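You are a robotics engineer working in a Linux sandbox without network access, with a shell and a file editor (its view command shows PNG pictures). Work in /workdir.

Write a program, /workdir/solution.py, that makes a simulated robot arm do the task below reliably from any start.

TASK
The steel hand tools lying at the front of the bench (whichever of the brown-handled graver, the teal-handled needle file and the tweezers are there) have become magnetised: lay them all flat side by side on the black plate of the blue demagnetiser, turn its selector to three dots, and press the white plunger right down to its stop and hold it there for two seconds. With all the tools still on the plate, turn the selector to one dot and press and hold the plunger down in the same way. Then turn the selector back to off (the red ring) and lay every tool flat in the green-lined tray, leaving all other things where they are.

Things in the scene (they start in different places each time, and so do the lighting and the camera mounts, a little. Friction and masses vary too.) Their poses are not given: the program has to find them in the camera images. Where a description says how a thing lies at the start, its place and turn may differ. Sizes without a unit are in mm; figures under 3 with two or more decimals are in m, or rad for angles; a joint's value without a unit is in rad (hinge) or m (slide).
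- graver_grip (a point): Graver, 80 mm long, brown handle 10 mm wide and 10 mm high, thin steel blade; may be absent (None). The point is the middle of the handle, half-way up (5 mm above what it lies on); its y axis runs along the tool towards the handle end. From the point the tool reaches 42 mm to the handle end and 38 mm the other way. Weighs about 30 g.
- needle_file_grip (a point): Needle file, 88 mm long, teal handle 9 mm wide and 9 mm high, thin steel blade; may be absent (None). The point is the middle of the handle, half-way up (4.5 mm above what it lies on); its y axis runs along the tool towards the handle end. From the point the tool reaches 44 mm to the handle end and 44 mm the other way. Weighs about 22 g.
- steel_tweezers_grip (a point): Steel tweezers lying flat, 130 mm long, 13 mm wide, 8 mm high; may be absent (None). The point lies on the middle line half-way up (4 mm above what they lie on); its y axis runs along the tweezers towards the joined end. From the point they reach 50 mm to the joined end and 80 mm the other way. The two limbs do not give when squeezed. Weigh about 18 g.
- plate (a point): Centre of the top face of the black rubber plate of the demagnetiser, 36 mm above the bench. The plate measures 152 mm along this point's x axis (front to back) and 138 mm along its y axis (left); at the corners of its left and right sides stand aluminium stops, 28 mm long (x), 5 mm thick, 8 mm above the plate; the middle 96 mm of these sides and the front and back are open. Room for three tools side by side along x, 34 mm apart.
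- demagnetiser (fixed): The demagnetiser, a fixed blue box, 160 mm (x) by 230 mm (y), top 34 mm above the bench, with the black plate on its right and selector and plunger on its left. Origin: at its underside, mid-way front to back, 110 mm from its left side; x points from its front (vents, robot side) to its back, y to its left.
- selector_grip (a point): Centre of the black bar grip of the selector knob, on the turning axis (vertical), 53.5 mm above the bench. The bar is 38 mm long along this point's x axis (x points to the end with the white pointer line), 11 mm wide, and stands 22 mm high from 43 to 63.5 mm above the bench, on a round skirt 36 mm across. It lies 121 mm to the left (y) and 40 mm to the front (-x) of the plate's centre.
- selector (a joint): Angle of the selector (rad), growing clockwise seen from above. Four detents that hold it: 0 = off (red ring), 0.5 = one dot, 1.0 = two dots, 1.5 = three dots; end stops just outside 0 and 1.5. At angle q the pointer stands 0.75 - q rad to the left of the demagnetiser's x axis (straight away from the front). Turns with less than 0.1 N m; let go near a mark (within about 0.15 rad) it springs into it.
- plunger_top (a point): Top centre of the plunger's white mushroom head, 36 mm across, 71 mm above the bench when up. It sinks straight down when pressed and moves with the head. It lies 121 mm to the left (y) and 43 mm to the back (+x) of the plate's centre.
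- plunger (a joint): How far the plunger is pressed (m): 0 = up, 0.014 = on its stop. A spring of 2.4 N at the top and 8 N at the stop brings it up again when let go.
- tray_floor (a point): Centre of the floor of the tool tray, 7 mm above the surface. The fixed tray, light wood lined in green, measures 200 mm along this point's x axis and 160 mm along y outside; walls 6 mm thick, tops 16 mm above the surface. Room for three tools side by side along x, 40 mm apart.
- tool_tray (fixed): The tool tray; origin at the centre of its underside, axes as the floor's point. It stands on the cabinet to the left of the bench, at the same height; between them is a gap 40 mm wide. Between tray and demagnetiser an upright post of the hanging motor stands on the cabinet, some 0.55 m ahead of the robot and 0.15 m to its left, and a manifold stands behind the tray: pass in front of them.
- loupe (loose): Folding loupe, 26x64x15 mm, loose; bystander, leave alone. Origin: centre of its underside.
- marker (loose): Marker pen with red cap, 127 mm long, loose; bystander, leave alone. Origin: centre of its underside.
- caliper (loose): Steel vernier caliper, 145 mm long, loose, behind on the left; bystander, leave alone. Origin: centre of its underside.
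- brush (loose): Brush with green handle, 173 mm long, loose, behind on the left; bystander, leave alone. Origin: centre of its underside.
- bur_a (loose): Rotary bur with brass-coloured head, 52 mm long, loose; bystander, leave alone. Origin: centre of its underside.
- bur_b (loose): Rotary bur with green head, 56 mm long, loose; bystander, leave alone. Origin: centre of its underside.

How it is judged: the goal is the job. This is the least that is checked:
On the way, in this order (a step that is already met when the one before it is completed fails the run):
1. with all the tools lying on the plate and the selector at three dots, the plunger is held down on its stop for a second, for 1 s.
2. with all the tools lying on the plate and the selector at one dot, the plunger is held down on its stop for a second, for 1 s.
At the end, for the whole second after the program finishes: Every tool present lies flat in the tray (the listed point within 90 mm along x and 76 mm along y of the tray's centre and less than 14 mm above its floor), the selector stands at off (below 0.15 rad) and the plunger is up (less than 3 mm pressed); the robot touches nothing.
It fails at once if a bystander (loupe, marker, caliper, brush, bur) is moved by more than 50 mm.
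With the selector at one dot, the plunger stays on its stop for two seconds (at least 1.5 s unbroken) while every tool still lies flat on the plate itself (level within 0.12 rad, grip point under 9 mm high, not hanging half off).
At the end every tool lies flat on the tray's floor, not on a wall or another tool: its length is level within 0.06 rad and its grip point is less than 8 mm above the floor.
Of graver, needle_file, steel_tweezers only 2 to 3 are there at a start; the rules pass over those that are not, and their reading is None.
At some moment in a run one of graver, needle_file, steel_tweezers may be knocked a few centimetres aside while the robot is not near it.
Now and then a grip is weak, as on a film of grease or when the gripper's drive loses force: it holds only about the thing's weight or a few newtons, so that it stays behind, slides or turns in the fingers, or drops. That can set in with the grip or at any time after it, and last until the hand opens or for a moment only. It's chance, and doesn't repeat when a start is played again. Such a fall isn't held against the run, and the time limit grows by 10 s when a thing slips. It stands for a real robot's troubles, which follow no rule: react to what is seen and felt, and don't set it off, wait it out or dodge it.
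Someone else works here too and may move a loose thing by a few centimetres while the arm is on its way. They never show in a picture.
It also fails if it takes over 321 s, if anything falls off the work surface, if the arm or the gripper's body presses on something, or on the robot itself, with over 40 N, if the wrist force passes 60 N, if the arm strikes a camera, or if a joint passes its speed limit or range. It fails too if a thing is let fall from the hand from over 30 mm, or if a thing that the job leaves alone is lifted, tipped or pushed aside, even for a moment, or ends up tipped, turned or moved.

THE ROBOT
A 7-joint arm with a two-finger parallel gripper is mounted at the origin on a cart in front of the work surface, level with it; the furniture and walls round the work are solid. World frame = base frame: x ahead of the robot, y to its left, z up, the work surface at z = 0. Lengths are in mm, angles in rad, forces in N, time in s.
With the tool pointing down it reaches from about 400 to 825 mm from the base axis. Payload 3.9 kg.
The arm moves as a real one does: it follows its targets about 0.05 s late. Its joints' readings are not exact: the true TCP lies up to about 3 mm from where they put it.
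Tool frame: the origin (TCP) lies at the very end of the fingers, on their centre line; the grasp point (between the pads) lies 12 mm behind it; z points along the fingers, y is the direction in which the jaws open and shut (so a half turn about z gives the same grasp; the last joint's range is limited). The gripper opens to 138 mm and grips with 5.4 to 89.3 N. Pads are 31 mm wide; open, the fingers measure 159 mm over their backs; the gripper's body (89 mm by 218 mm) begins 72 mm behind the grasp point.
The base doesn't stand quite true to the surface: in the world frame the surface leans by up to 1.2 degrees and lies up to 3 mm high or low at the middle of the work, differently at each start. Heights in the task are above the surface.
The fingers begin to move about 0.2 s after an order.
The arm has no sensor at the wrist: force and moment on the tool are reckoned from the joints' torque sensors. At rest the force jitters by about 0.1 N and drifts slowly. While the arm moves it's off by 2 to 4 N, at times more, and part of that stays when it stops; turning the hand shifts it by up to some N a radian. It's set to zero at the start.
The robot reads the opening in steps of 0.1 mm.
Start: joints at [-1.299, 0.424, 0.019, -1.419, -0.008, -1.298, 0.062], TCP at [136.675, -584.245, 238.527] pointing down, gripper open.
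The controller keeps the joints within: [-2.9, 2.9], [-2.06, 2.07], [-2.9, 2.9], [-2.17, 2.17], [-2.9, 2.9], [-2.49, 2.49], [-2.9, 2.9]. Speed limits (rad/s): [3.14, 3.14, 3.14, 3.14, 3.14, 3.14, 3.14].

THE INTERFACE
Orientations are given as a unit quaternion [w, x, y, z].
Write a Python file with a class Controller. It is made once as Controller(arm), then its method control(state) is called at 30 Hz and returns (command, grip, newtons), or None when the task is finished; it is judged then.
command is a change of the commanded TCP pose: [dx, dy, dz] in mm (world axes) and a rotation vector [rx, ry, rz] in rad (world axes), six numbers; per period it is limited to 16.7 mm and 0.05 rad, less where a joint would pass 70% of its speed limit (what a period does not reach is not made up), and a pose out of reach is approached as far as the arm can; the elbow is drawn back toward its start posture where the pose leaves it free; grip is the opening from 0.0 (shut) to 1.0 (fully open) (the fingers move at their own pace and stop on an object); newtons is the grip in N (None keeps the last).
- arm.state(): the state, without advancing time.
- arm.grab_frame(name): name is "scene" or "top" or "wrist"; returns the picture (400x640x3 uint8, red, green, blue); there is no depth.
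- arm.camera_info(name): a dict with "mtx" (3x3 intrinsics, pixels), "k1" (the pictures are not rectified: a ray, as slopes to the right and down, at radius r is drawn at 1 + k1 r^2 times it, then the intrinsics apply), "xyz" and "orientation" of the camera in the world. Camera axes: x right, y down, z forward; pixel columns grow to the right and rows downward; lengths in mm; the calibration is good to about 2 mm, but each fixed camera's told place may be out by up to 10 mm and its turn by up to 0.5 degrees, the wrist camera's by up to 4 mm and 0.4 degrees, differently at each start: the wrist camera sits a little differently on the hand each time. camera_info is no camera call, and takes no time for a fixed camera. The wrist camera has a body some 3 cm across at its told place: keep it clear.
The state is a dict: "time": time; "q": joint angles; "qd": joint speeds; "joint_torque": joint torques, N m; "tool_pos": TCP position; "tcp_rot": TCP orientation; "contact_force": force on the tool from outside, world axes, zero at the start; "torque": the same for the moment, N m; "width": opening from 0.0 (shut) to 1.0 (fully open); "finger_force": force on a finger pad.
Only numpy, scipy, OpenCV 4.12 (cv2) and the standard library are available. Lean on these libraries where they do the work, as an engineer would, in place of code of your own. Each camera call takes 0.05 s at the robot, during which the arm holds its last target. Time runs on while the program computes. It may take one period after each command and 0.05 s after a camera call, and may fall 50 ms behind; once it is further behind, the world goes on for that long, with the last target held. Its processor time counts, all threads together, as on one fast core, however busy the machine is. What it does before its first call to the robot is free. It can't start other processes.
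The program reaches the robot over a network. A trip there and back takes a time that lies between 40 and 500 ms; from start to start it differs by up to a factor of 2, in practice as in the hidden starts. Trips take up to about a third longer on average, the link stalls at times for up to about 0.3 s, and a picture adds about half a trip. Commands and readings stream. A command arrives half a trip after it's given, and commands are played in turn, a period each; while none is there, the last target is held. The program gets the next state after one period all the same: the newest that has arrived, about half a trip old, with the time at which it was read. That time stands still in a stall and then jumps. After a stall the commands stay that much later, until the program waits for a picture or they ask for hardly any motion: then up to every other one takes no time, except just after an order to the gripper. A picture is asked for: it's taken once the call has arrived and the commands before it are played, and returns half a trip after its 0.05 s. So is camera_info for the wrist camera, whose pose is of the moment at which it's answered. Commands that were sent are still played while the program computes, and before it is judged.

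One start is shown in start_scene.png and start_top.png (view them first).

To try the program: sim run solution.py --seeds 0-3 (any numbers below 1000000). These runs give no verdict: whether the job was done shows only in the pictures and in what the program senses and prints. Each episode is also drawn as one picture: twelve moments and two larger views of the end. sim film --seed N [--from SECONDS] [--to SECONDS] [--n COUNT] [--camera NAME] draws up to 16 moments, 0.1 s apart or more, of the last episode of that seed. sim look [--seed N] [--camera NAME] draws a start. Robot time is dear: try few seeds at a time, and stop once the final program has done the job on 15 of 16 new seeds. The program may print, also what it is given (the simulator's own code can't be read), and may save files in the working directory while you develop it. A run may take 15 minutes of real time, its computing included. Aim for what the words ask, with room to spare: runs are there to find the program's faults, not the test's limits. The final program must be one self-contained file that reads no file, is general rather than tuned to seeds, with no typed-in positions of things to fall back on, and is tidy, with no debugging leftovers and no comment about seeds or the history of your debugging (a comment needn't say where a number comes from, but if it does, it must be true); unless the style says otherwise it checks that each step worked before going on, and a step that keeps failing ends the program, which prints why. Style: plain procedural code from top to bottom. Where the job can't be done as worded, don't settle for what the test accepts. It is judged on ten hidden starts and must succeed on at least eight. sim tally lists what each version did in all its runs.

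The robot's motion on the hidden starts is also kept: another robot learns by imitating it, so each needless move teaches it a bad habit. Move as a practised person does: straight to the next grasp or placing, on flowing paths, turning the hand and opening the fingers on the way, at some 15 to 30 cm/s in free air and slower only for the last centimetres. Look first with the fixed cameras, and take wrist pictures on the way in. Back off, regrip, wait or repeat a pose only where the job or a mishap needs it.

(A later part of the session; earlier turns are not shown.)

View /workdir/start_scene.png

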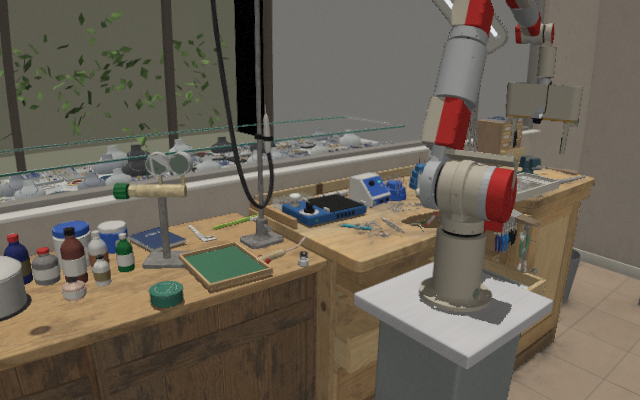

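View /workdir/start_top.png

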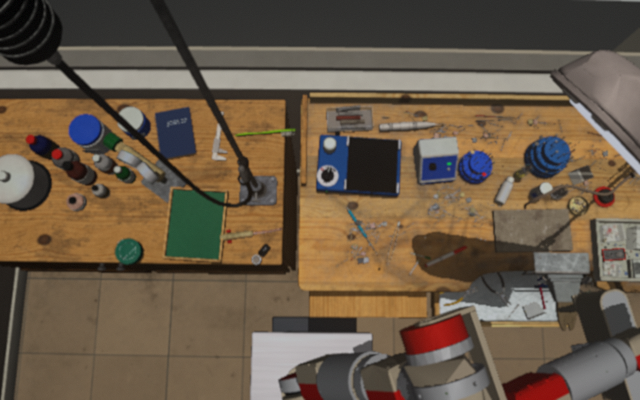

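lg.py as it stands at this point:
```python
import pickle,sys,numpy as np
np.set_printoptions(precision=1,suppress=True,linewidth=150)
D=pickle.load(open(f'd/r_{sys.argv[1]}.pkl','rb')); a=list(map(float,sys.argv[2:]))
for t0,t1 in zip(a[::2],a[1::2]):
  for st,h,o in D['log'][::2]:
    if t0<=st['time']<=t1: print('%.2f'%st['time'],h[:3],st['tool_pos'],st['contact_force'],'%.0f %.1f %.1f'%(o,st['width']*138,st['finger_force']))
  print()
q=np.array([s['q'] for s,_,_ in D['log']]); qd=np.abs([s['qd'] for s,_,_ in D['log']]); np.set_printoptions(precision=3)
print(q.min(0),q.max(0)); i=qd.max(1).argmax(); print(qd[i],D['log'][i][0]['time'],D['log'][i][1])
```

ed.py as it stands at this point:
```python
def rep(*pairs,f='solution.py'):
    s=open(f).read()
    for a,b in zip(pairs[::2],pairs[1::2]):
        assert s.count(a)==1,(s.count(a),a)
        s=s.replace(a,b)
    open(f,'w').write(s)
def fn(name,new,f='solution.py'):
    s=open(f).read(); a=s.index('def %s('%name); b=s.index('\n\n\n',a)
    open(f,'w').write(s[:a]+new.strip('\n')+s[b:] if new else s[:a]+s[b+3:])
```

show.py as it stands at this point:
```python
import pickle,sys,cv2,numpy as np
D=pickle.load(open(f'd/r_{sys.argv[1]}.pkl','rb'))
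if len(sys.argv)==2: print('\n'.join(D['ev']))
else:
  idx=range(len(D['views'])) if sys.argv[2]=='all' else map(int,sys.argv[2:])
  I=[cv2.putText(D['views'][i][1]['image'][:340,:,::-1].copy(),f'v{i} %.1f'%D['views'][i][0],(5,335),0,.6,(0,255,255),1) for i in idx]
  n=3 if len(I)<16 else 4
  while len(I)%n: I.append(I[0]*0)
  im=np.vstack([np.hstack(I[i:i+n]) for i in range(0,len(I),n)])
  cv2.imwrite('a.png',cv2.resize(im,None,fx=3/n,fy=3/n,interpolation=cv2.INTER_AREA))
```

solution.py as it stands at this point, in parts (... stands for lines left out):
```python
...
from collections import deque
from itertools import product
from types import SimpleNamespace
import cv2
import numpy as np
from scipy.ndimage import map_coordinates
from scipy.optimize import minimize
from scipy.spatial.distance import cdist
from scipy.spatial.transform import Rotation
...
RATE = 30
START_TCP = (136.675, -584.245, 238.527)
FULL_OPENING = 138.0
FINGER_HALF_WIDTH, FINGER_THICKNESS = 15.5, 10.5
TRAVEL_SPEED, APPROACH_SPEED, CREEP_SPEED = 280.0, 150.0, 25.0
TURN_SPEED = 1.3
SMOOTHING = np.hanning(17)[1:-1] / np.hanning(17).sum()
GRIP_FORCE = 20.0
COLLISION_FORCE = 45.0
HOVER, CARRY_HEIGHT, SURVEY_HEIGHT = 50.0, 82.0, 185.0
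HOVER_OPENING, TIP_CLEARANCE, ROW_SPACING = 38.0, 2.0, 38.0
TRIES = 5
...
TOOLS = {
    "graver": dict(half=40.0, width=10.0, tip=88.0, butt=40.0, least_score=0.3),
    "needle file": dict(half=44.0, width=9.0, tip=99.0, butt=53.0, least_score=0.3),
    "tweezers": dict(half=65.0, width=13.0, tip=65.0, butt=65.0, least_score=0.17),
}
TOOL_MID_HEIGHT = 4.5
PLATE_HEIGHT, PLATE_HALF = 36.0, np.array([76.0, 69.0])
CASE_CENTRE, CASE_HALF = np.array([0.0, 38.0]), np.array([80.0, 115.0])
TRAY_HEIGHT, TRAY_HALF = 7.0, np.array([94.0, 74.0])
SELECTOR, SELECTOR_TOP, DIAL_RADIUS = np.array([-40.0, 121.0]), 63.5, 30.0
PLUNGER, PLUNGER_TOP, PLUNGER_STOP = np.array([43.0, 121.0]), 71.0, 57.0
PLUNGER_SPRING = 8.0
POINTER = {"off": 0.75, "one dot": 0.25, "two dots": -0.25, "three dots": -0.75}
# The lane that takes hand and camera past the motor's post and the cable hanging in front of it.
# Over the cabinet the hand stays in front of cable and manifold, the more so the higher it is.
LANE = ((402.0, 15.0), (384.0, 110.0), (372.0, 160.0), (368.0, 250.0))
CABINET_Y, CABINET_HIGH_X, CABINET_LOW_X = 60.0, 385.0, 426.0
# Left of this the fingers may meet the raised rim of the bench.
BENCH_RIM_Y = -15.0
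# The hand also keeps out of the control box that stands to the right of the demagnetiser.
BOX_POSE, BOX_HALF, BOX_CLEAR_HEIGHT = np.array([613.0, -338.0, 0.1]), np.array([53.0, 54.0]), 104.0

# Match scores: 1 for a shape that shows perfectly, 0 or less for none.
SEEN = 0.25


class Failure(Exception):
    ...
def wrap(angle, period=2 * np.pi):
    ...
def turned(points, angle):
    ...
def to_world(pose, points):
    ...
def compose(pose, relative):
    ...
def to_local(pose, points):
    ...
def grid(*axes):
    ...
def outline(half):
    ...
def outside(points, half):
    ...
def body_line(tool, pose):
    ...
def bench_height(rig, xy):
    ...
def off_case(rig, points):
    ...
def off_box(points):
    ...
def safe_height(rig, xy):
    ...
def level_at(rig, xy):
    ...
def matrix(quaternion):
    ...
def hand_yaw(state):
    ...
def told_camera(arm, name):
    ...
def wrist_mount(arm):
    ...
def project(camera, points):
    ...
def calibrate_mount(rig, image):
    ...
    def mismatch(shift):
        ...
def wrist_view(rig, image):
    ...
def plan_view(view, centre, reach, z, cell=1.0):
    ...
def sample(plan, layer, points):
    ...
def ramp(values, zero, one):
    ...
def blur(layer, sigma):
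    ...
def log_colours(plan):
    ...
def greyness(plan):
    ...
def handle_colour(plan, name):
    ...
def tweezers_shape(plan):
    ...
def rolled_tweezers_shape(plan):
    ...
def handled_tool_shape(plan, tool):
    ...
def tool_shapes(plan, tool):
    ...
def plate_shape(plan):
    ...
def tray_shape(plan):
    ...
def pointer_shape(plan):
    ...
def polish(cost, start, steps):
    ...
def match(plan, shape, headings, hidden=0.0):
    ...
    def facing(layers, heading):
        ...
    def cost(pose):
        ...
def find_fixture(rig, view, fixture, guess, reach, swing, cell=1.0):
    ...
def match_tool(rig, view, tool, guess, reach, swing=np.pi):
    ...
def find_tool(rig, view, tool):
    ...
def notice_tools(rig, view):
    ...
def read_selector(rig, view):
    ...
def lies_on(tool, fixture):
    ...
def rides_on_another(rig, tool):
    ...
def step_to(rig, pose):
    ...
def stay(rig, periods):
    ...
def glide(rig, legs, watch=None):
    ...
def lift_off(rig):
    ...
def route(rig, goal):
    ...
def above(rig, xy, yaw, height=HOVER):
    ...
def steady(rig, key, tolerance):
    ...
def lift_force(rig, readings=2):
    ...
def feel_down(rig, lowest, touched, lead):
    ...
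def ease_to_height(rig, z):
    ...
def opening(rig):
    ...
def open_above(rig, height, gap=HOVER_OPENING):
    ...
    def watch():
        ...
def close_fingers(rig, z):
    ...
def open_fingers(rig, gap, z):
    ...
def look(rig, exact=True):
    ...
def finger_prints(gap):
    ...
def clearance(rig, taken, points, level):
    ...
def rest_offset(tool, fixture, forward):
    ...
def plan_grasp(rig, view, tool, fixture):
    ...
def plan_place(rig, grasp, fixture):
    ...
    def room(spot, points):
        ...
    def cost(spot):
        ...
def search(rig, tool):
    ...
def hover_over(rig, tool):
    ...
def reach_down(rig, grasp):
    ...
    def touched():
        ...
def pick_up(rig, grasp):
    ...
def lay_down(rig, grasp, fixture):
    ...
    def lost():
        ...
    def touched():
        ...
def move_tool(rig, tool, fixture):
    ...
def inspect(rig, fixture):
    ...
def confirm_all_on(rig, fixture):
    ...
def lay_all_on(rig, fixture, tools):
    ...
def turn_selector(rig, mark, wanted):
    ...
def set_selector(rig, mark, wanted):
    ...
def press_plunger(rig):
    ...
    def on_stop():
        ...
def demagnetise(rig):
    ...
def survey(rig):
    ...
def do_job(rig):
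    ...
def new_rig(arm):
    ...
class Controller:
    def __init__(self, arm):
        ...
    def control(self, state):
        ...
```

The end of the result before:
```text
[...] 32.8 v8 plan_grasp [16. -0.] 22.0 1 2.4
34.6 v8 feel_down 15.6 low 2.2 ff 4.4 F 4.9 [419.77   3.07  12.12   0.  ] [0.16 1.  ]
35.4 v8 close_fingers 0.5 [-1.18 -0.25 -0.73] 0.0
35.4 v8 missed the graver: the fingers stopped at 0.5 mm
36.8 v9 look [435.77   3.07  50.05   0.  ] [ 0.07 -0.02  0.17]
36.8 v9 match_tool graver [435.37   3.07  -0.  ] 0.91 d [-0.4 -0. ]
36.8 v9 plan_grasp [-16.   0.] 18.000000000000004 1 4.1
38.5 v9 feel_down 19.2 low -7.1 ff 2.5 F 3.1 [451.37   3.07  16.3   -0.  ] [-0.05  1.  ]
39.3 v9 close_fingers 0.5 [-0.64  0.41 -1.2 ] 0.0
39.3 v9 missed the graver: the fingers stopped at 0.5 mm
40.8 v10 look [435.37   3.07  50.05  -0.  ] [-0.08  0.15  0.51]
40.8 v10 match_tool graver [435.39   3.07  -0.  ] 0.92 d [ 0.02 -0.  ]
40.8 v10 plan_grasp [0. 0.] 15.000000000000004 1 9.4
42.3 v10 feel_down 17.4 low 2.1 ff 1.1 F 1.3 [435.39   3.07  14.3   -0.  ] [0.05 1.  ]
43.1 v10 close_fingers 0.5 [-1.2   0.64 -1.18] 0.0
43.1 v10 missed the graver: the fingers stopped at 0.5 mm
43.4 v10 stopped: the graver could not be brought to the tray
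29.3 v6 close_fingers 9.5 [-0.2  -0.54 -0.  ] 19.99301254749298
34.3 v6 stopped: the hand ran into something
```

```bash
cd /workdir; python3 lg.py 254820 33.8 34.4
```

```text
33.80 [ 578. -268.   33.] [ 578.2 -268.1   42.5] [-3.8  2.5 21.7] 0 9.5 27.3
33.86 [ 578. -268.   31.] [ 578.2 -268.1   42.2] [-5.4  3.7 29. ] 0 9.5 31.3
33.93 [ 578. -268.   29.] [ 578.4 -268.1   41.9] [-7.6  4.  36.6] 0 9.5 34.6
34.00 [ 578. -268.   27.] [ 578.4 -268.1   41.6] [-8.1  5.5 41.5] 0 9.5 35.9
34.07 [ 578. -268.   25.] [ 578.9 -269.1   39. ] [-8.3  3.6 32.7] 0 9.3 53.2
34.13 [ 578. -268.   23.] [ 579.1 -269.2   38. ] [-9.7  3.9 36. ] 0 9.3 53.4
34.20 [ 578. -268.   21.] [ 579.3 -269.2   37. ] [-10.7   7.7  45.2] 0 9.3 61.9
34.27 [ 578. -268.   20.] [ 579.5 -269.2   35.9] [-11.3   8.2  49.7] 0 9.3 68.6

[-1.304  0.083 -0.121 -2.081 -0.186 -1.294 -0.382] [ 0.013  0.675  0.319 -1.428  0.09  -0.587  1.205]
[0.152 0.352 0.281 0.094 0.011 0.273 1.2  ] 5.2 [ 455.248 -164.118  104.522   -0.823]
```

```bash
cd /workdir; python3 - <<'E'
from ed import rep
rep('np.array([53.0, 54.0])','np.array([55.0, 58.0])')
E
cat > drop.py <<'E'

def demagnetise(rig):
    yield from confirm_all_on(rig,rig.plate); rig.tools.reverse()
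E
cat solution.py hooks.py drop.py > dev2.py; sim run dev2.py --seeds 24 | grep -v drawn; python3 show.py 232780 | awk '$1>45' | grep -v look | head -30; awk 'length>105' solution.py; sed -n '/^# -* motion/,$p' solution.py
```

```text
seed 24: ran (71.52 s, 1.69 s of it while the program computed)
  peaks (forces smoothed over 0.04 s; joint_speed as a share of its limit): {'wrist_N': 22.79, 'joint_speed': 0.46}; upsets: ['graver was moved 35 mm at 2.0 s', 'needle_file knocked at 33.6 s']
  printed:
    54.9 missed the needle file: the fingers stopped at 0.5 mm
    58.1 missed the needle file: the fingers stopped at 0.5 mm
    62.9 missed the needle file: the fingers stopped at 0.5 mm
    66.6 missed the needle file: the fingers stopped at 0.5 mm
    69.8 missed the needle file: the fingers stopped at 0.5 mm
    70.1 stopped: the needle file could not be brought to the tray
    id 232780
1 run
46.2 v11 match_tool tweezers [388.35 287.44   0.09] 0.88 d [-2.19 -1.04]
46.2 v11 plan_place [376.35 325.16   0.09] 16.88554515682692
47.4 v11 feel_down 11.7 low -1.1 ff 20.0 F 14.2 [376.35 325.16   8.55   0.09] [2.29 0.59]
52.1 v12 match_tool needle file [ 576.19 -278.3     0.2 ] 0.8 d [-0.36  1.86]
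52.1 v12 plan_grasp [0. 0.] 25.000000000000057 1 4.7
54.1 v12 feel_down 74.2 low -1.7 ff 1.8 F 1.7 [ 576.19 -278.3    71.3     0.2 ] [-3.73  0.64]
54.9 v12 close_fingers 0.5 [ 0.24 -0.11 -1.48] 0.0
54.9 v12 missed the needle file: the fingers stopped at 0.5 mm
56.0 v13 match_tool needle file [ 575.62 -278.42    0.2 ] 0.83 d [-0.57 -0.12]
56.0 v13 plan_grasp [-24.   0.] 17.00000000000002 1 5.9
57.3 v13 feel_down 90.7 low -1.6 ff 1.7 F 0.6 [ 599.15 -273.7    87.12    0.2 ] [-3.59  0.65]
58.1 v13 close_fingers 0.5 [-0.58  1.47 -3.58] 0.0
58.1 v13 missed the needle file: the fingers stopped at 0.5 mm
59.4 v14 match_tool needle file [ 575.59 -278.51    0.2 ] 0.81 d [-0.02 -0.09]
59.4 v14 plan_grasp [16.  0.] 21.000000000000064 1 12.4
62.2 v14 feel_down 56.7 low -1.8 ff 2.0 F 1.9 [ 559.91 -281.68   53.61    0.2 ] [-3.83  0.65]
62.9 v14 close_fingers 0.5 [-1.19  0.97 -2.96] 0.0
62.9 v14 missed the needle file: the fingers stopped at 0.5 mm
64.3 v15 match_tool needle file [ 576.33 -277.87    0.2 ] 0.81 d [0.74 0.64]
64.3 v15 plan_grasp [0. 0.] 14.000000000000052 1 13.8
65.9 v15 feel_down 74.5 low -1.7 ff 1.5 F 1.0 [ 576.33 -277.87   71.86    0.2 ] [-3.73  0.64]
66.6 v15 close_fingers 0.5 [-1.06  0.99 -2.99] 0.0
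66.6 v15 missed the needle file: the fingers stopped at 0.5 mm
67.8 v16 match_tool needle file [ 575.89 -278.41    0.2 ] 0.8 d [-0.45 -0.55]
67.8 v16 plan_grasp [-16.   0.] 12.000000000000053 1 17.5
69.0 v16 feel_down 90.0 low -1.6 ff 1.4 F -0.6 [ 591.57 -275.23   86.28    0.2 ] [-3.64  0.64]
69.8 v16 close_fingers 0.5 [-0.25  0.23 -2.38] 0.0
69.8 v16 missed the needle file: the fingers stopped at 0.5 mm
70.1 v16 stopped: the needle file could not be brought to the tray
    return [([blur(3 * steel - 2.2, 1.0)], grid(along, [0]), 0.4), ([blur(-2 * steel, 1.0)], around, 0.4)]
        wanted = np.clip(CABINET_LOW_X - 8 - fixture.pose[0] - rest_offset(tool, fixture, forward), -24, 0)
    legs = [(*xy, rest + 22, yaw, APPROACH_SPEED), (*xy, rest + 2 + 1.5 * error, yaw, APPROACH_SPEED / 2)]
# ---------------------------------------------------------------- motion

def step_to(rig, pose):
    change, rig.hand = pose - rig.hand, pose
    yield np.array([*change[:3], 0.0, 0.0, change[3]])


def stay(rig, periods):
    for _ in range(periods):
        yield np.zeros(6)


def glide(rig, legs, watch=None):
    """Follow legs of (x, y, z, yaw, speed) in one flowing motion, rounding the corners.

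    watch() is called every period; once it is true the hand comes to rest and False is returned.
    """
    legs = np.array(legs, float)
    corners = np.vstack([rig.hand, legs[:, :4]])
    steps = np.diff(corners, axis=0)
    spans = np.maximum(np.linalg.norm(steps[:, :3], axis=1) / legs[:, 4],
                       np.abs(steps[:, 3]) / TURN_SPEED)
    times = np.r_[0, np.cumsum(spans + 1e-6)]
    ticks = np.arange(1, np.ceil(times[-1] * RATE) + len(SMOOTHING)) / RATE
    path = deque(np.column_stack([np.interp(ticks, times, axis) for axis in corners.T]))
    window = deque([rig.hand] * len(SMOOTHING), maxlen=len(SMOOTHING))
    going = True
    while path:
        window.append(path.popleft())
        yield from step_to(rig, SMOOTHING @ np.array(window))
        if np.linalg.norm(rig.state["contact_force"] - rig.free_force) > COLLISION_FORCE:
            raise Failure("the hand ran into something")
        if going and watch and watch():
            path, going = deque([window[-1]] * len(SMOOTHING)), False
    return going


def lift_off(rig):
    """The gentle first leg, if the fingers are down among the tools: a brisk start makes them sway."""
    down = rig.hand[2] < bench_height(rig, rig.hand)[0] + level_at(rig, rig.hand) + 12
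    return [(*(rig.hand + (0, 0, 9, 0)), APPROACH_SPEED / 3)] if down else []


def route(rig, goal):
    """Legs to the hand pose goal: up, across by way of the lane, and more gently in at the end."""
    legs = lift_off(rig)
    start = np.array(legs[0][:4] if legs else rig.hand)
    far = np.linalg.norm(goal[:2] - start[:2]) > 70
    clear = max(CARRY_HEIGHT if far else safe_height(rig, goal), safe_height(rig, start))
    if start[2] < clear:
        if start[1] > CABINET_Y:
            legs.append((*start[:2], max(start[2], 32.0), start[3], TRAVEL_SPEED))
            start[[0, 2]] = min(start[0], CABINET_HIGH_X), max(start[2], 55.0)
        else:
            start[2] = clear
        legs.append((*start, TRAVEL_SPEED))
    if far:
        lane = [spot for spot in LANE if min(start[1], goal[1]) < spot[1] < max(start[1], goal[1])]
        spots = [start[:2], *(lane if start[1] < goal[1] else lane[::-1])]
        height = max(clear, goal[2])
        legs += [(*spot, height, 0.0, TRAVEL_SPEED) for spot in spots[1:]]
        last = np.array([*spots[-1], height, 0.0 if lane else start[3]])
        near = goal + (last - goal) * 30 / max(np.linalg.norm((last - goal)[:2]), 30)
        legs.append((*near[:2], max(height - 8, goal[2]), near[3], TRAVEL_SPEED))
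    return legs + [(*goal, APPROACH_SPEED)]


def above(rig, xy, yaw, height=HOVER):
    """The hand pose from which to look at xy and go down to it."""
    x = min(xy[0], CABINET_HIGH_X) if xy[1] > CABINET_Y else xy[0]
    z = bench_height(rig, xy)[0] + level_at(rig, xy) + height
    return np.array([x, xy[1], max(z, safe_height(rig, xy)), yaw])


def steady(rig, key, tolerance):
    """Whether a reading has kept within tolerance over the last tenth of a second."""
    return np.ptp([state[key] for state in list(rig.history)[-4:]], axis=0).max() < tolerance


def lift_force(rig, readings=2):
    return np.median([state["contact_force"][2] for state in list(rig.history)[-readings:]])


def feel_down(rig, lowest, touched, lead):
    """Creep down until touched() and return that height; None if lowest is reached without.

    The target never gets further than lead below the last height read, which bounds the force
    however late the readings come.
    """
    top, arrived = rig.hand[2], 0
    for _ in range(8 * RATE):
        z = rig.state["tool_pos"][2]
        if touched():
            return z
        arrived += z < lowest + 1.5
        if arrived > 1:
            break
        target = max(rig.hand[2] - CREEP_SPEED / RATE, min(z, top) - lead, lowest)
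        yield from step_to(rig, np.array([*rig.hand[:2], min(target, rig.hand[2]), rig.hand[3]]))
    return None


def ease_to_height(rig, z):
    for height in np.linspace(rig.hand[2], z, 5)[1:]:
        yield from step_to(rig, np.array([*rig.hand[:2], height, rig.hand[3]]))


def opening(rig):
    return rig.state["width"] * FULL_OPENING


def open_above(rig, height, gap=HOVER_OPENING):
    """A watch for glide that opens the fingers as soon as they are clear."""
    def watch():
        if rig.hand[2] > height:
            rig.opening = gap
    return watch


def close_fingers(rig, z):
    """Shut the fingers, settling at height z meanwhile; return the width that they stop at."""
    before, rig.opening = opening(rig), 0.0
    yield from ease_to_height(rig, z)
    for _ in range(2 * RATE):
        yield from stay(rig, 1)
        if opening(rig) < before - 1.5 and steady(rig, "width", 0.003):
            break
    return opening(rig)


def open_fingers(rig, gap, z):
    """Open the fingers by gap on either side, settling at height z meanwhile."""
    rig.opening = opening(rig) + 2 * gap
    yield from ease_to_height(rig, z)
    yield from stay(rig, 6)


def look(rig, exact=True):
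    """Take a wrist picture; for an exact one, only once the arm has stopped swaying."""
    yield from stay(rig, 3)
    for _ in range(RATE if exact else 0):
        if steady(rig, "tool_pos", 1.2):
            break
        yield from stay(rig, 1)
    image = rig.arm.grab_frame("wrist")
    rig.state = rig.arm.state()
    rig.free_force = np.array(rig.state["contact_force"])
    if exact and np.linalg.norm(rig.state["tool_pos"] - rig.hand[:3]) > 12.0:
        # Motion asked for beyond the arm's reach is lost: carry on from where it really is.
        rig.hand = np.array([*rig.state["tool_pos"], rig.hand[3]])
    return wrist_view(rig, image)


# ---------------------------------------------------------------- handling the tools

def finger_prints(gap):
    """Points under the two fingertips, in the hand's plane frame, with the jaws gap apart."""
    across = gap / 2 + np.linspace(0, FINGER_THICKNESS, 4)
    return grid(np.linspace(-FINGER_HALF_WIDTH, FINGER_HALF_WIDTH, 9), np.r_[across, -across])


def clearance(rig, taken, points, level):
    """The least distance from points on a level to tools not taken and to walls, stops and knobs."""
    gaps = [cdist(points, body_line(tool, tool.pose)).min() - tool.width / 2 for tool in rig.tools
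            if tool.name not in taken and level_at(rig, tool.pose) == level]
    on_case, in_tray = to_local(rig.plate.pose, points), to_local(rig.tray.pose, points)
    gaps.append(np.abs(outside(in_tray, TRAY_HALF + 3)).min() - 3)
    if level == PLATE_HEIGHT:
        gaps.append(outside(np.abs(on_case) - PLATE_HALF - (-14, 2.5), (14, 2.5)).min())
        gaps.append(cdist(on_case, [SELECTOR, PLUNGER]).min() - 20)
    else:
        gaps.append(off_case(rig, points).min())
    return min(gaps)


def rest_offset(tool, fixture, forward):
    """Where along the fixture's x the middle of a tool goes, its tip pointing forward or back.

    On the plate it is set back to make room for the blade; in the tray it goes near the front.
    """
    if fixture.name == "plate":
        return (tool.tip - tool.half) / (-3 if forward else 3)
    behind = tool.butt + 9 if forward else max(tool.tip + 4, tool.half + 9)
    return max(behind - fixture.half[0], -30.0)


def plan_grasp(rig, view, tool, fixture):
    """Choose where along a tool to grip it and how wide to open.

    The fingers keep clear of known things and of whatever else stands out from the bench, and
    near the middle unless the hand has to stay further to the front when laying the tool down.
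    A neighbour that leaves no room for a finger anywhere is taken along in the same grip.
    After a miss, a narrower grip at another point is preferred.
    """
    level = level_at(rig, tool.pose)
    frame = np.array([*tool.pose[:2], rig.hand[3] + wrap(tool.pose[2] - rig.hand[3], np.pi)])
    plan = plan_view(view, frame, 90.0, bench_height(rig, frame)[0] + level + 2)
    r, g, _ = log_colours(plan)
    odd_colour = np.abs(r - g - np.median((r - g)[plan.seen > 0]))
    clutter = np.maximum(ramp(greyness(plan)[1], 0.15, 0.3), ramp(odd_colour, 0.3, 0.5))
    clutter = cv2.dilate(clutter * plan.seen, np.ones((5, 5))) * (level == 0)
    wanted = 0.0
    if fixture is rig.tray:
        forward = np.cos(tool.pose[2] - frame[2]) > 0
        wanted = np.clip(CABINET_LOW_X - 8 - fixture.pose[0] - rest_offset(tool, fixture, forward), -24, 0)

    choices = []
    for tools in [[tool]] + [[tool, other] for other in rig.tools if other is not tool]:
        names, width = [each.name for each in tools], sum(each.width for each in tools)
        beside = to_local(frame, body_line(tools[-1], tools[-1].pose))
        for ahead in 4.0 * np.arange(1 - tool.half // 4, tool.half // 4):
            across = beside[np.abs(beside[:, 0] - ahead) < FINGER_HALF_WIDTH, 1]
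            if len(across) < 5 or np.abs(across).max() > 32:
                continue
            left = max(tool.width, 2 * across.max() + tools[-1].width) / 2
            right = min(-tool.width, 2 * across.min() - tools[-1].width) / 2
            pose = compose(frame, (ahead, (left + right) / 2, 0.0))
            for margin in (1.5, 2.5, 4.0, 6.0, 8.0):
                gap = left - right + 2 * margin
                prints = to_world(pose, finger_prints(gap))
                room = min(clearance(rig, names, prints, level), margin)
                cost = (0.1 * abs(ahead - wanted) + 0.3 * max(abs(ahead) - 24, 0)
                        + np.interp(room, (-20, 1.4, 1.5, 4, 6, 8), (60, 20, 9, 2.5, 0.8, 0))
                        + np.interp(sample(plan, clutter, prints).mean(), (0, 0.06, 1), (0, 3.2, 6))
                        + 11 * (len(tools) - 1)
                        + sum(6 * (gap > old.gap - 1) + 3 * (np.linalg.norm((pose - old.pose)[:2]) < 14)
                              for old in tool.failed_grasps))
                choices.append(SimpleNamespace(cost=cost, pose=pose, gap=gap, room=room,
                                               tools=tools, width=width))
    return min(choices, key=lambda grasp: grasp.cost)


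def plan_place(rig, grasp, fixture):
    """The hand's plane pose for laying down what it holds, and the room left beside the fingers.

    The tools have their rows from left to right; each goes as near its own as the others allow.
    """
    held, names = list(zip(grasp.tools, grasp.seats)), [tool.name for tool in grasp.tools]
    furthest = CABINET_LOW_X - fixture.pose[0] if fixture is rig.tray else np.inf
    x = max(rest_offset(tool, fixture, np.cos(seat[2]) > 0) - seat[0] for tool, seat in held)
    row = (len(rig.tools) - 1) / 2 - [tool.name for tool in rig.tools].index(names[0])
    wanted = np.array([min(x, furthest), row * ROW_SPACING, 0.0])
    bodies = np.vstack([body_line(tool, seat) + (0, side * tool.width / 2)
                        for tool, seat in held for side in (-1, 1)])
    fingers = finger_prints(grasp.width)

    def room(spot, points):
        return clearance(rig, names, to_world(compose(fixture.pose, spot), points), fixture.height)

    def cost(spot):
        inside = 3 - outside(to_world(spot, bodies), fixture.half).max()
        spare = min(room(spot, np.vstack([fingers, bodies])), inside)
        return np.abs(spot - wanted) @ (0.1, 0.04, 10) + max(8 - spare, 0)

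    spot = wanted
    if cost(spot) > 0.5:
        spots = grid(wanted[0] + np.array([-24, -12, 0, 12]), range(-57, 58, 3), (-0.2, 0, 0.2))
        spot = min(spots[spots[:, 0] <= furthest], key=cost)
    return compose(fixture.pose, spot), room(spot, fingers)


def search(rig, tool):
    """Look from higher up for a tool that is not where it should be: there first, then all round."""
    places = [rig.survey_spot, rig.plate.pose[:2] - (45, 0), np.array(LANE[2]), rig.tray.pose[:2]]
    places.sort(key=lambda place: np.linalg.norm(place - tool.pose[:2]))
    first = np.array([max(tool.pose[0] - 45, CABINET_HIGH_X), tool.pose[1]])
    for place in [first] + places:
        goal = above(rig, place, 0.0, 130.0)
        if goal[1] > CABINET_Y:
            goal[0] = min(goal[0], LANE[-1][0])
        opener = open_above(rig, safe_height(rig, rig.hand), FULL_OPENING)
        yield from glide(rig, route(rig, goal), opener)
        view = yield from look(rig)
        pose, score = match_tool(rig, view, tool, np.array([goal[0] + 45, goal[1], 0]), (100, 180))
        if score > tool.least_score:
            tool.pose = pose
            return
    raise Failure(f"the {tool.name} cannot be found")


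def hover_over(rig, tool):
    """Bring the open hand over a tool and see exactly how it lies; the view, or None if it is gone."""
    for _ in range(TRIES):
        legs = route(rig, above(rig, tool.pose, wrap(tool.pose[2], np.pi)))
        yield from glide(rig, legs, open_above(rig, safe_height(rig, rig.hand) - 12))
        expected = tool.pose
        view = yield from look(rig)
        if not find_tool(rig, view, tool):
            return None
        if np.linalg.norm(tool.pose[:2] - expected[:2]) < 35:
            for other in rig.tools:
                if other is not tool and np.linalg.norm(other.pose[:2] - tool.pose[:2]) < 130:
                    find_tool(rig, view, other)
            if not tool.moved_at:
                notice_tools(rig, view)
            return view
    return None


def reach_down(rig, grasp):
    """Lower the open fingers round a tool; return the ground's height and the height to grip at.

    Where the ground's height is not yet known well, the fingertips feel for it. In a tight place,
    or one that a mishap has put the tool in, they feel their way for the whole descent.
    """
    def touched():
        return rig.state["finger_force"] > 0.4 or lift_force(rig) > rig.free_force[2] + 12

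    tool, xy, yaw = grasp.tools[0], grasp.pose[:2], grasp.pose[2]
    level = level_at(rig, tool.pose)
    bench, error = bench_height(rig, xy)
    floor, rig.opening = bench + level, grasp.gap
    astray = level == 0 and (tool.moved_at > 0 or xy[1] > BENCH_RIM_Y or off_box(xy) < 35)
    legs = [(*xy, max(rig.hand[2] - 12, safe_height(rig, xy) - 6), yaw, APPROACH_SPEED)]
    if grasp.room > 3 and not astray and not tool.failed_grasps:
        legs += [(*xy, floor + 20, yaw, APPROACH_SPEED),
                 (*xy, floor + 6.5 + error / 2, yaw, APPROACH_SPEED / 2)]
    yield from glide(rig, legs)
    if error < 1.0:
        touch = yield from feel_down(rig, floor + TIP_CLEARANCE, touched, 4.0)
    else:
        touch = yield from feel_down(rig, floor - 4 * error - 3, touched, 2.2 if len(legs) > 1 else 3.5)
    if touch is None:
        return floor, rig.hand[2]
    if touch < floor + 2.5 * error + 1:
        floor = touch
        rig.touches.append((*xy, touch - level))
    yield from ease_to_height(rig, touch + 5.0)
    yield from stay(rig, 2)
    return floor, touch + TIP_CLEARANCE


def pick_up(rig, grasp):
    """Go down and close the fingers; say whether they hold what they should."""
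    floor, z = yield from reach_down(rig, grasp)
    width = yield from close_fingers(rig, z)
    if not -6 < width - grasp.width < 4:
        print(f"missed the {grasp.tools[0].name}: the fingers stopped at {width:.1f} mm")
        yield from open_fingers(rig, 3.0, z)
        grasp.tools[0].failed_grasps.append(grasp)
        return False
    grasp.width, grasp.depth, grasp.seats = width, rig.state["tool_pos"][2] - floor, []
    for tool in grasp.tools:
        along, across = to_local(grasp.pose, tool.pose[:2])
        flip = 0.0 if np.cos(tool.pose[2] - grasp.pose[2]) > 0 else np.pi
        grasp.seats.append(np.array([along, np.sign(across) * max(width - tool.width, 0) / 2, flip]))
        tool.moved_at, tool.failed_grasps = rig.state["time"], []
    return True


def lay_down(rig, grasp, fixture):
    """Carry what is held to the fixture and lay it there; False if it is lost on the way."""
    def lost():
        if opening(rig) < 3.0:
            return True
        for tool, seat in zip(grasp.tools, grasp.seats):
            tool.pose = compose((*rig.state["tool_pos"][:2], hand_yaw(rig.state)), seat)
        return False

    def touched():
        return lift_force(rig) - free > 5.0 and steady(rig, "tool_pos", 0.6)

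    spot, _ = plan_place(rig, grasp, fixture)
    if not (yield from glide(rig, route(rig, above(rig, spot, spot[2])), lost)):
        return False
    view = yield from look(rig, exact=not fixture.seen_close)
    if not fixture.seen_close:
        fixture.seen_close = find_fixture(rig, view, fixture, fixture.pose, 20.0, 0.04)
    for other in rig.tools:
        if other.moved_at < grasp.tools[0].moved_at and lies_on(other, fixture):
            find_tool(rig, view, other)
    (*xy, yaw), room = plan_place(rig, grasp, fixture)
    bench, error = bench_height(rig, xy)
    rest = bench + fixture.height + grasp.depth
    legs = [(*xy, rest + 22, yaw, APPROACH_SPEED), (*xy, rest + 2 + 1.5 * error, yaw, APPROACH_SPEED / 2)]
    if lost() or not (yield from glide(rig, legs, lost)):
        return False
    free = lift_force(rig, 12)
    touch = yield from feel_down(rig, rest - grasp.depth - 4 * error - 8, touched, 3.2)
    if touch is None:
        raise Failure(f"the {fixture.name} was not felt under the {grasp.tools[0].name}")
    if lost():
        return False
    if abs(touch - rest) < 2.5 * error + 1:
        rig.touches.append((*xy, bench + touch - rest))
    yield from open_fingers(rig, np.clip(0.55 * room, 1.5, 10.0), touch + 2.0)
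    return True


def move_tool(rig, tool, fixture):
    """Bring one tool from wherever it lies to its row on the plate or in the tray."""
    for _ in range(TRIES):
        view = yield from hover_over(rig, tool)
        if view is None:
            print(f"the {tool.name} is not where it was")
            yield from search(rig, tool)
            continue
        grasp = plan_grasp(rig, view, tool, fixture)
        if not (yield from pick_up(rig, grasp)):
            continue
        if (yield from lay_down(rig, grasp, fixture)):
            return
        print(f"the {tool.name} slipped from the fingers")
    raise Failure(f"the {tool.name} could not be brought to the {fixture.name}")


def inspect(rig, fixture):
    """Rise to where the whole fixture shows; return the view and the tools that are not on it."""
    if fixture is rig.plate:
        goal = above(rig, to_world(fixture.pose, SELECTOR), fixture.pose[2], 62.0)
        clear = bench_height(rig, goal)[0] + SELECTOR_TOP + 16
    else:
        goal = above(rig, rig.hand, fixture.pose[2], 70.0)
        clear = rig.hand[2] + 25
    rise = (*rig.hand[:2], max(clear, rig.hand[2]), rig.hand[3], APPROACH_SPEED)
    yield from glide(rig, [*lift_off(rig), rise, (*goal, TRAVEL_SPEED)])
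    view = yield from look(rig)
    seen = [find_tool(rig, view, tool) for tool in rig.tools]
    return view, [tool for tool, found in zip(rig.tools, seen)
                  if not found or not lies_on(tool, fixture) or rides_on_another(rig, tool)]


def confirm_all_on(rig, fixture):
    """See that every tool lies on the fixture, putting back any that does not.

    Returns the last view and whether all was in order from the first.
    """
    for attempt in range(TRIES):
        view, strays = yield from inspect(rig, fixture)
        if not strays:
            return view, attempt == 0
        for tool in strays:
            print(f"the {tool.name} does not lie properly on the {fixture.name}")
            yield from move_tool(rig, tool, fixture)
    raise Failure(f"the tools do not stay on the {fixture.name}")


def lay_all_on(rig, fixture, tools):
    for tool in tools:
        if not lies_on(tool, fixture):
            yield from move_tool(rig, tool, fixture)


# ---------------------------------------------------------------- working the demagnetiser

def turn_selector(rig, mark, wanted):
    """Grip the selector's bar, which points at mark, turn it and let go."""
    xy, heading = to_world(rig.plate.pose, SELECTOR), rig.plate.pose[2]
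    top = bench_height(rig, xy)[0] + SELECTOR_TOP
    clear, yaw = top + PLUNGER_TOP - SELECTOR_TOP + 20, heading + POINTER[mark]
    legs = [(*rig.hand[:2], max(clear, rig.hand[2]), rig.hand[3], APPROACH_SPEED * 0.7),
            (*xy, top + 20, yaw, APPROACH_SPEED * 1.3), (*xy, top - 13, yaw, APPROACH_SPEED * 0.6)]
    yield from glide(rig, legs, open_above(rig, clear - 10))
    width = yield from close_fingers(rig, rig.hand[2])
    if abs(width - 11.0) < 4:
        yield from glide(rig, [(*rig.hand[:3], heading + POINTER[wanted], APPROACH_SPEED)])
    yield from open_fingers(rig, 10.0, rig.hand[2])


def set_selector(rig, mark, wanted):
    """Turn the selector from mark until it is seen at wanted, with all the tools on the plate.

    Returns whether the tools had stayed there.
    """
    stayed = True
    for _ in range(TRIES):
        if mark == wanted:
            return stayed
        yield from turn_selector(rig, mark, wanted)
        view, in_order = yield from confirm_all_on(rig, rig.plate)
        mark, stayed = read_selector(rig, view), stayed and in_order
    raise Failure(f"the selector does not go to {wanted}")


def press_plunger(rig):
    """Press the plunger on to its stop with the shut fingers and hold it there for two seconds."""
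    def on_stop():
        return 2 * rig.state["finger_force"] > PLUNGER_SPRING + 3 and steady(rig, "tool_pos", 0.5)

    xy, yaw = to_world(rig.plate.pose, PLUNGER), rig.hand[3]
    bench = bench_height(rig, xy)[0]
    over = (*xy, bench + PLUNGER_TOP + 16, yaw, APPROACH_SPEED)
    rig.opening = 0.0
    for _ in range(TRIES):
        yield from glide(rig, [over, (*xy, bench + PLUNGER_STOP + 1, yaw, APPROACH_SPEED / 2)])
        stop = yield from feel_down(rig, bench + PLUNGER_STOP - 12, on_stop, 4.0)
        held = stop is not None and abs(stop - bench - PLUNGER_STOP) < 6
        until = rig.state["time"] + 2.0
        while held and rig.state["time"] < until:
            yield from stay(rig, 1)
            held = rig.state["tool_pos"][2] < stop + 0.7
        if held:
            return
        print("the plunger was not held on its stop")
        yield from glide(rig, [over])
        yield from stay(rig, RATE // 2)
    raise Failure("the plunger cannot be held on its stop")


def demagnetise(rig):
    """Run the strong and the weak pass and switch off; all again if a tool left the plate."""
    view, _ = yield from confirm_all_on(rig, rig.plate)
    find_fixture(rig, view, rig.plate, rig.plate.pose, 8.0, 0.02)
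    mark = read_selector(rig, view)
    for _ in range(2):
        yield from set_selector(rig, mark, "three dots")
        yield from press_plunger(rig)
        mark = "one dot"
        if not (yield from set_selector(rig, "three dots", mark)):
            continue
        yield from press_plunger(rig)
        mark = "off"
        if (yield from set_selector(rig, "one dot", mark)):
            return
    raise Failure("the tools did not stay on the plate through both passes")


# ---------------------------------------------------------------- the job

def survey(rig):
    """Find plate and tray from above, then the tools with the wrist camera on the way in."""
    top = dict(told_camera(rig.arm, "top"), image=rig.arm.grab_frame("top"))
    top["clear"] = np.ones(top["image"].shape[:2], np.uint8)
    within_reach = np.array([560.0, 0.0, 0.0]), (220.0, 500.0)
    for fixture in (rig.plate, rig.tray):
        if not find_fixture(rig, top, fixture, *within_reach, swing=0.4, cell=3.0):
            raise Failure(f"the {fixture.name} cannot be seen")
    calibrate_mount(rig, rig.arm.grab_frame("wrist"))

    # From here the narrowed fingers hide only bench that lies too near the robot to be reached.
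    rough, rig.opening = rig.plate.pose, HOVER_OPENING
    rig.survey_spot = np.array([max(rough[0] - 195, 400.0), rough[1] + 50])
    yield from glide(rig, [(*rig.survey_spot, SURVEY_HEIGHT, 0.0, TRAVEL_SPEED)])
    view = yield from look(rig)
    find_fixture(rig, view, rig.plate, rough, 30.0, 0.04)
    rig.tray.pose[:2] += (rig.plate.pose - rough)[:2]
    notice_tools(rig, view)
    if not rig.tools:
        raise Failure("no tool can be seen on the bench")
    rig.tools.sort(key=lambda tool: (tool.name != "tweezers", -tool.pose[1]))


def do_job(rig):
    try:
        yield from survey(rig)
        # A knock can push a tool off the plate's right side: that row is filled last, emptied first.
        yield from lay_all_on(rig, rig.plate, rig.tools)
        if len(rig.tools) < 2:
            raise Failure("only one tool can be found")
        yield from demagnetise(rig)
        yield from lay_all_on(rig, rig.tray, rig.tools[::-1])
        yield from confirm_all_on(rig, rig.tray)
        print("done:", ", ".join(tool.name for tool in rig.tools))
    except Failure as reason:
        print("stopped:", reason)


def new_rig(arm):
    """All that the program knows of the robot and the scene."""
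    mount, state = wrist_mount(arm), arm.state()
    plate = SimpleNamespace(name="plate", shape=plate_shape, radius=162.0, half=PLATE_HALF,
                            height=PLATE_HEIGHT, margin=4.0, pose=None, seen_close=False)
    tray = SimpleNamespace(name="tray", shape=tray_shape, radius=126.0, half=TRAY_HALF,
                           height=TRAY_HEIGHT, margin=0.0, pose=None, seen_close=False)
    return SimpleNamespace(arm=arm, mount=mount, state=state, history=deque([state], maxlen=RATE),
                           hand=np.array([*START_TCP, hand_yaw(state)]),
                           opening=FULL_OPENING, plate=plate, tray=tray, tools=[], touches=[],
                           free_force=np.zeros(3), survey_spot=None)


class Controller:
    def __init__(self, arm):
        cv2.setNumThreads(1)
        self.rig = new_rig(arm)
        self.job = do_job(self.rig)

    def control(self, state):
        rig = self.rig
        rig.state = state
        if state["time"] > rig.history[-1]["time"]:
            rig.history.append(state)
        command = next(self.job, None)
        return None if command is None else (command, rig.opening / FULL_OPENING, GRIP_FORCE)
```

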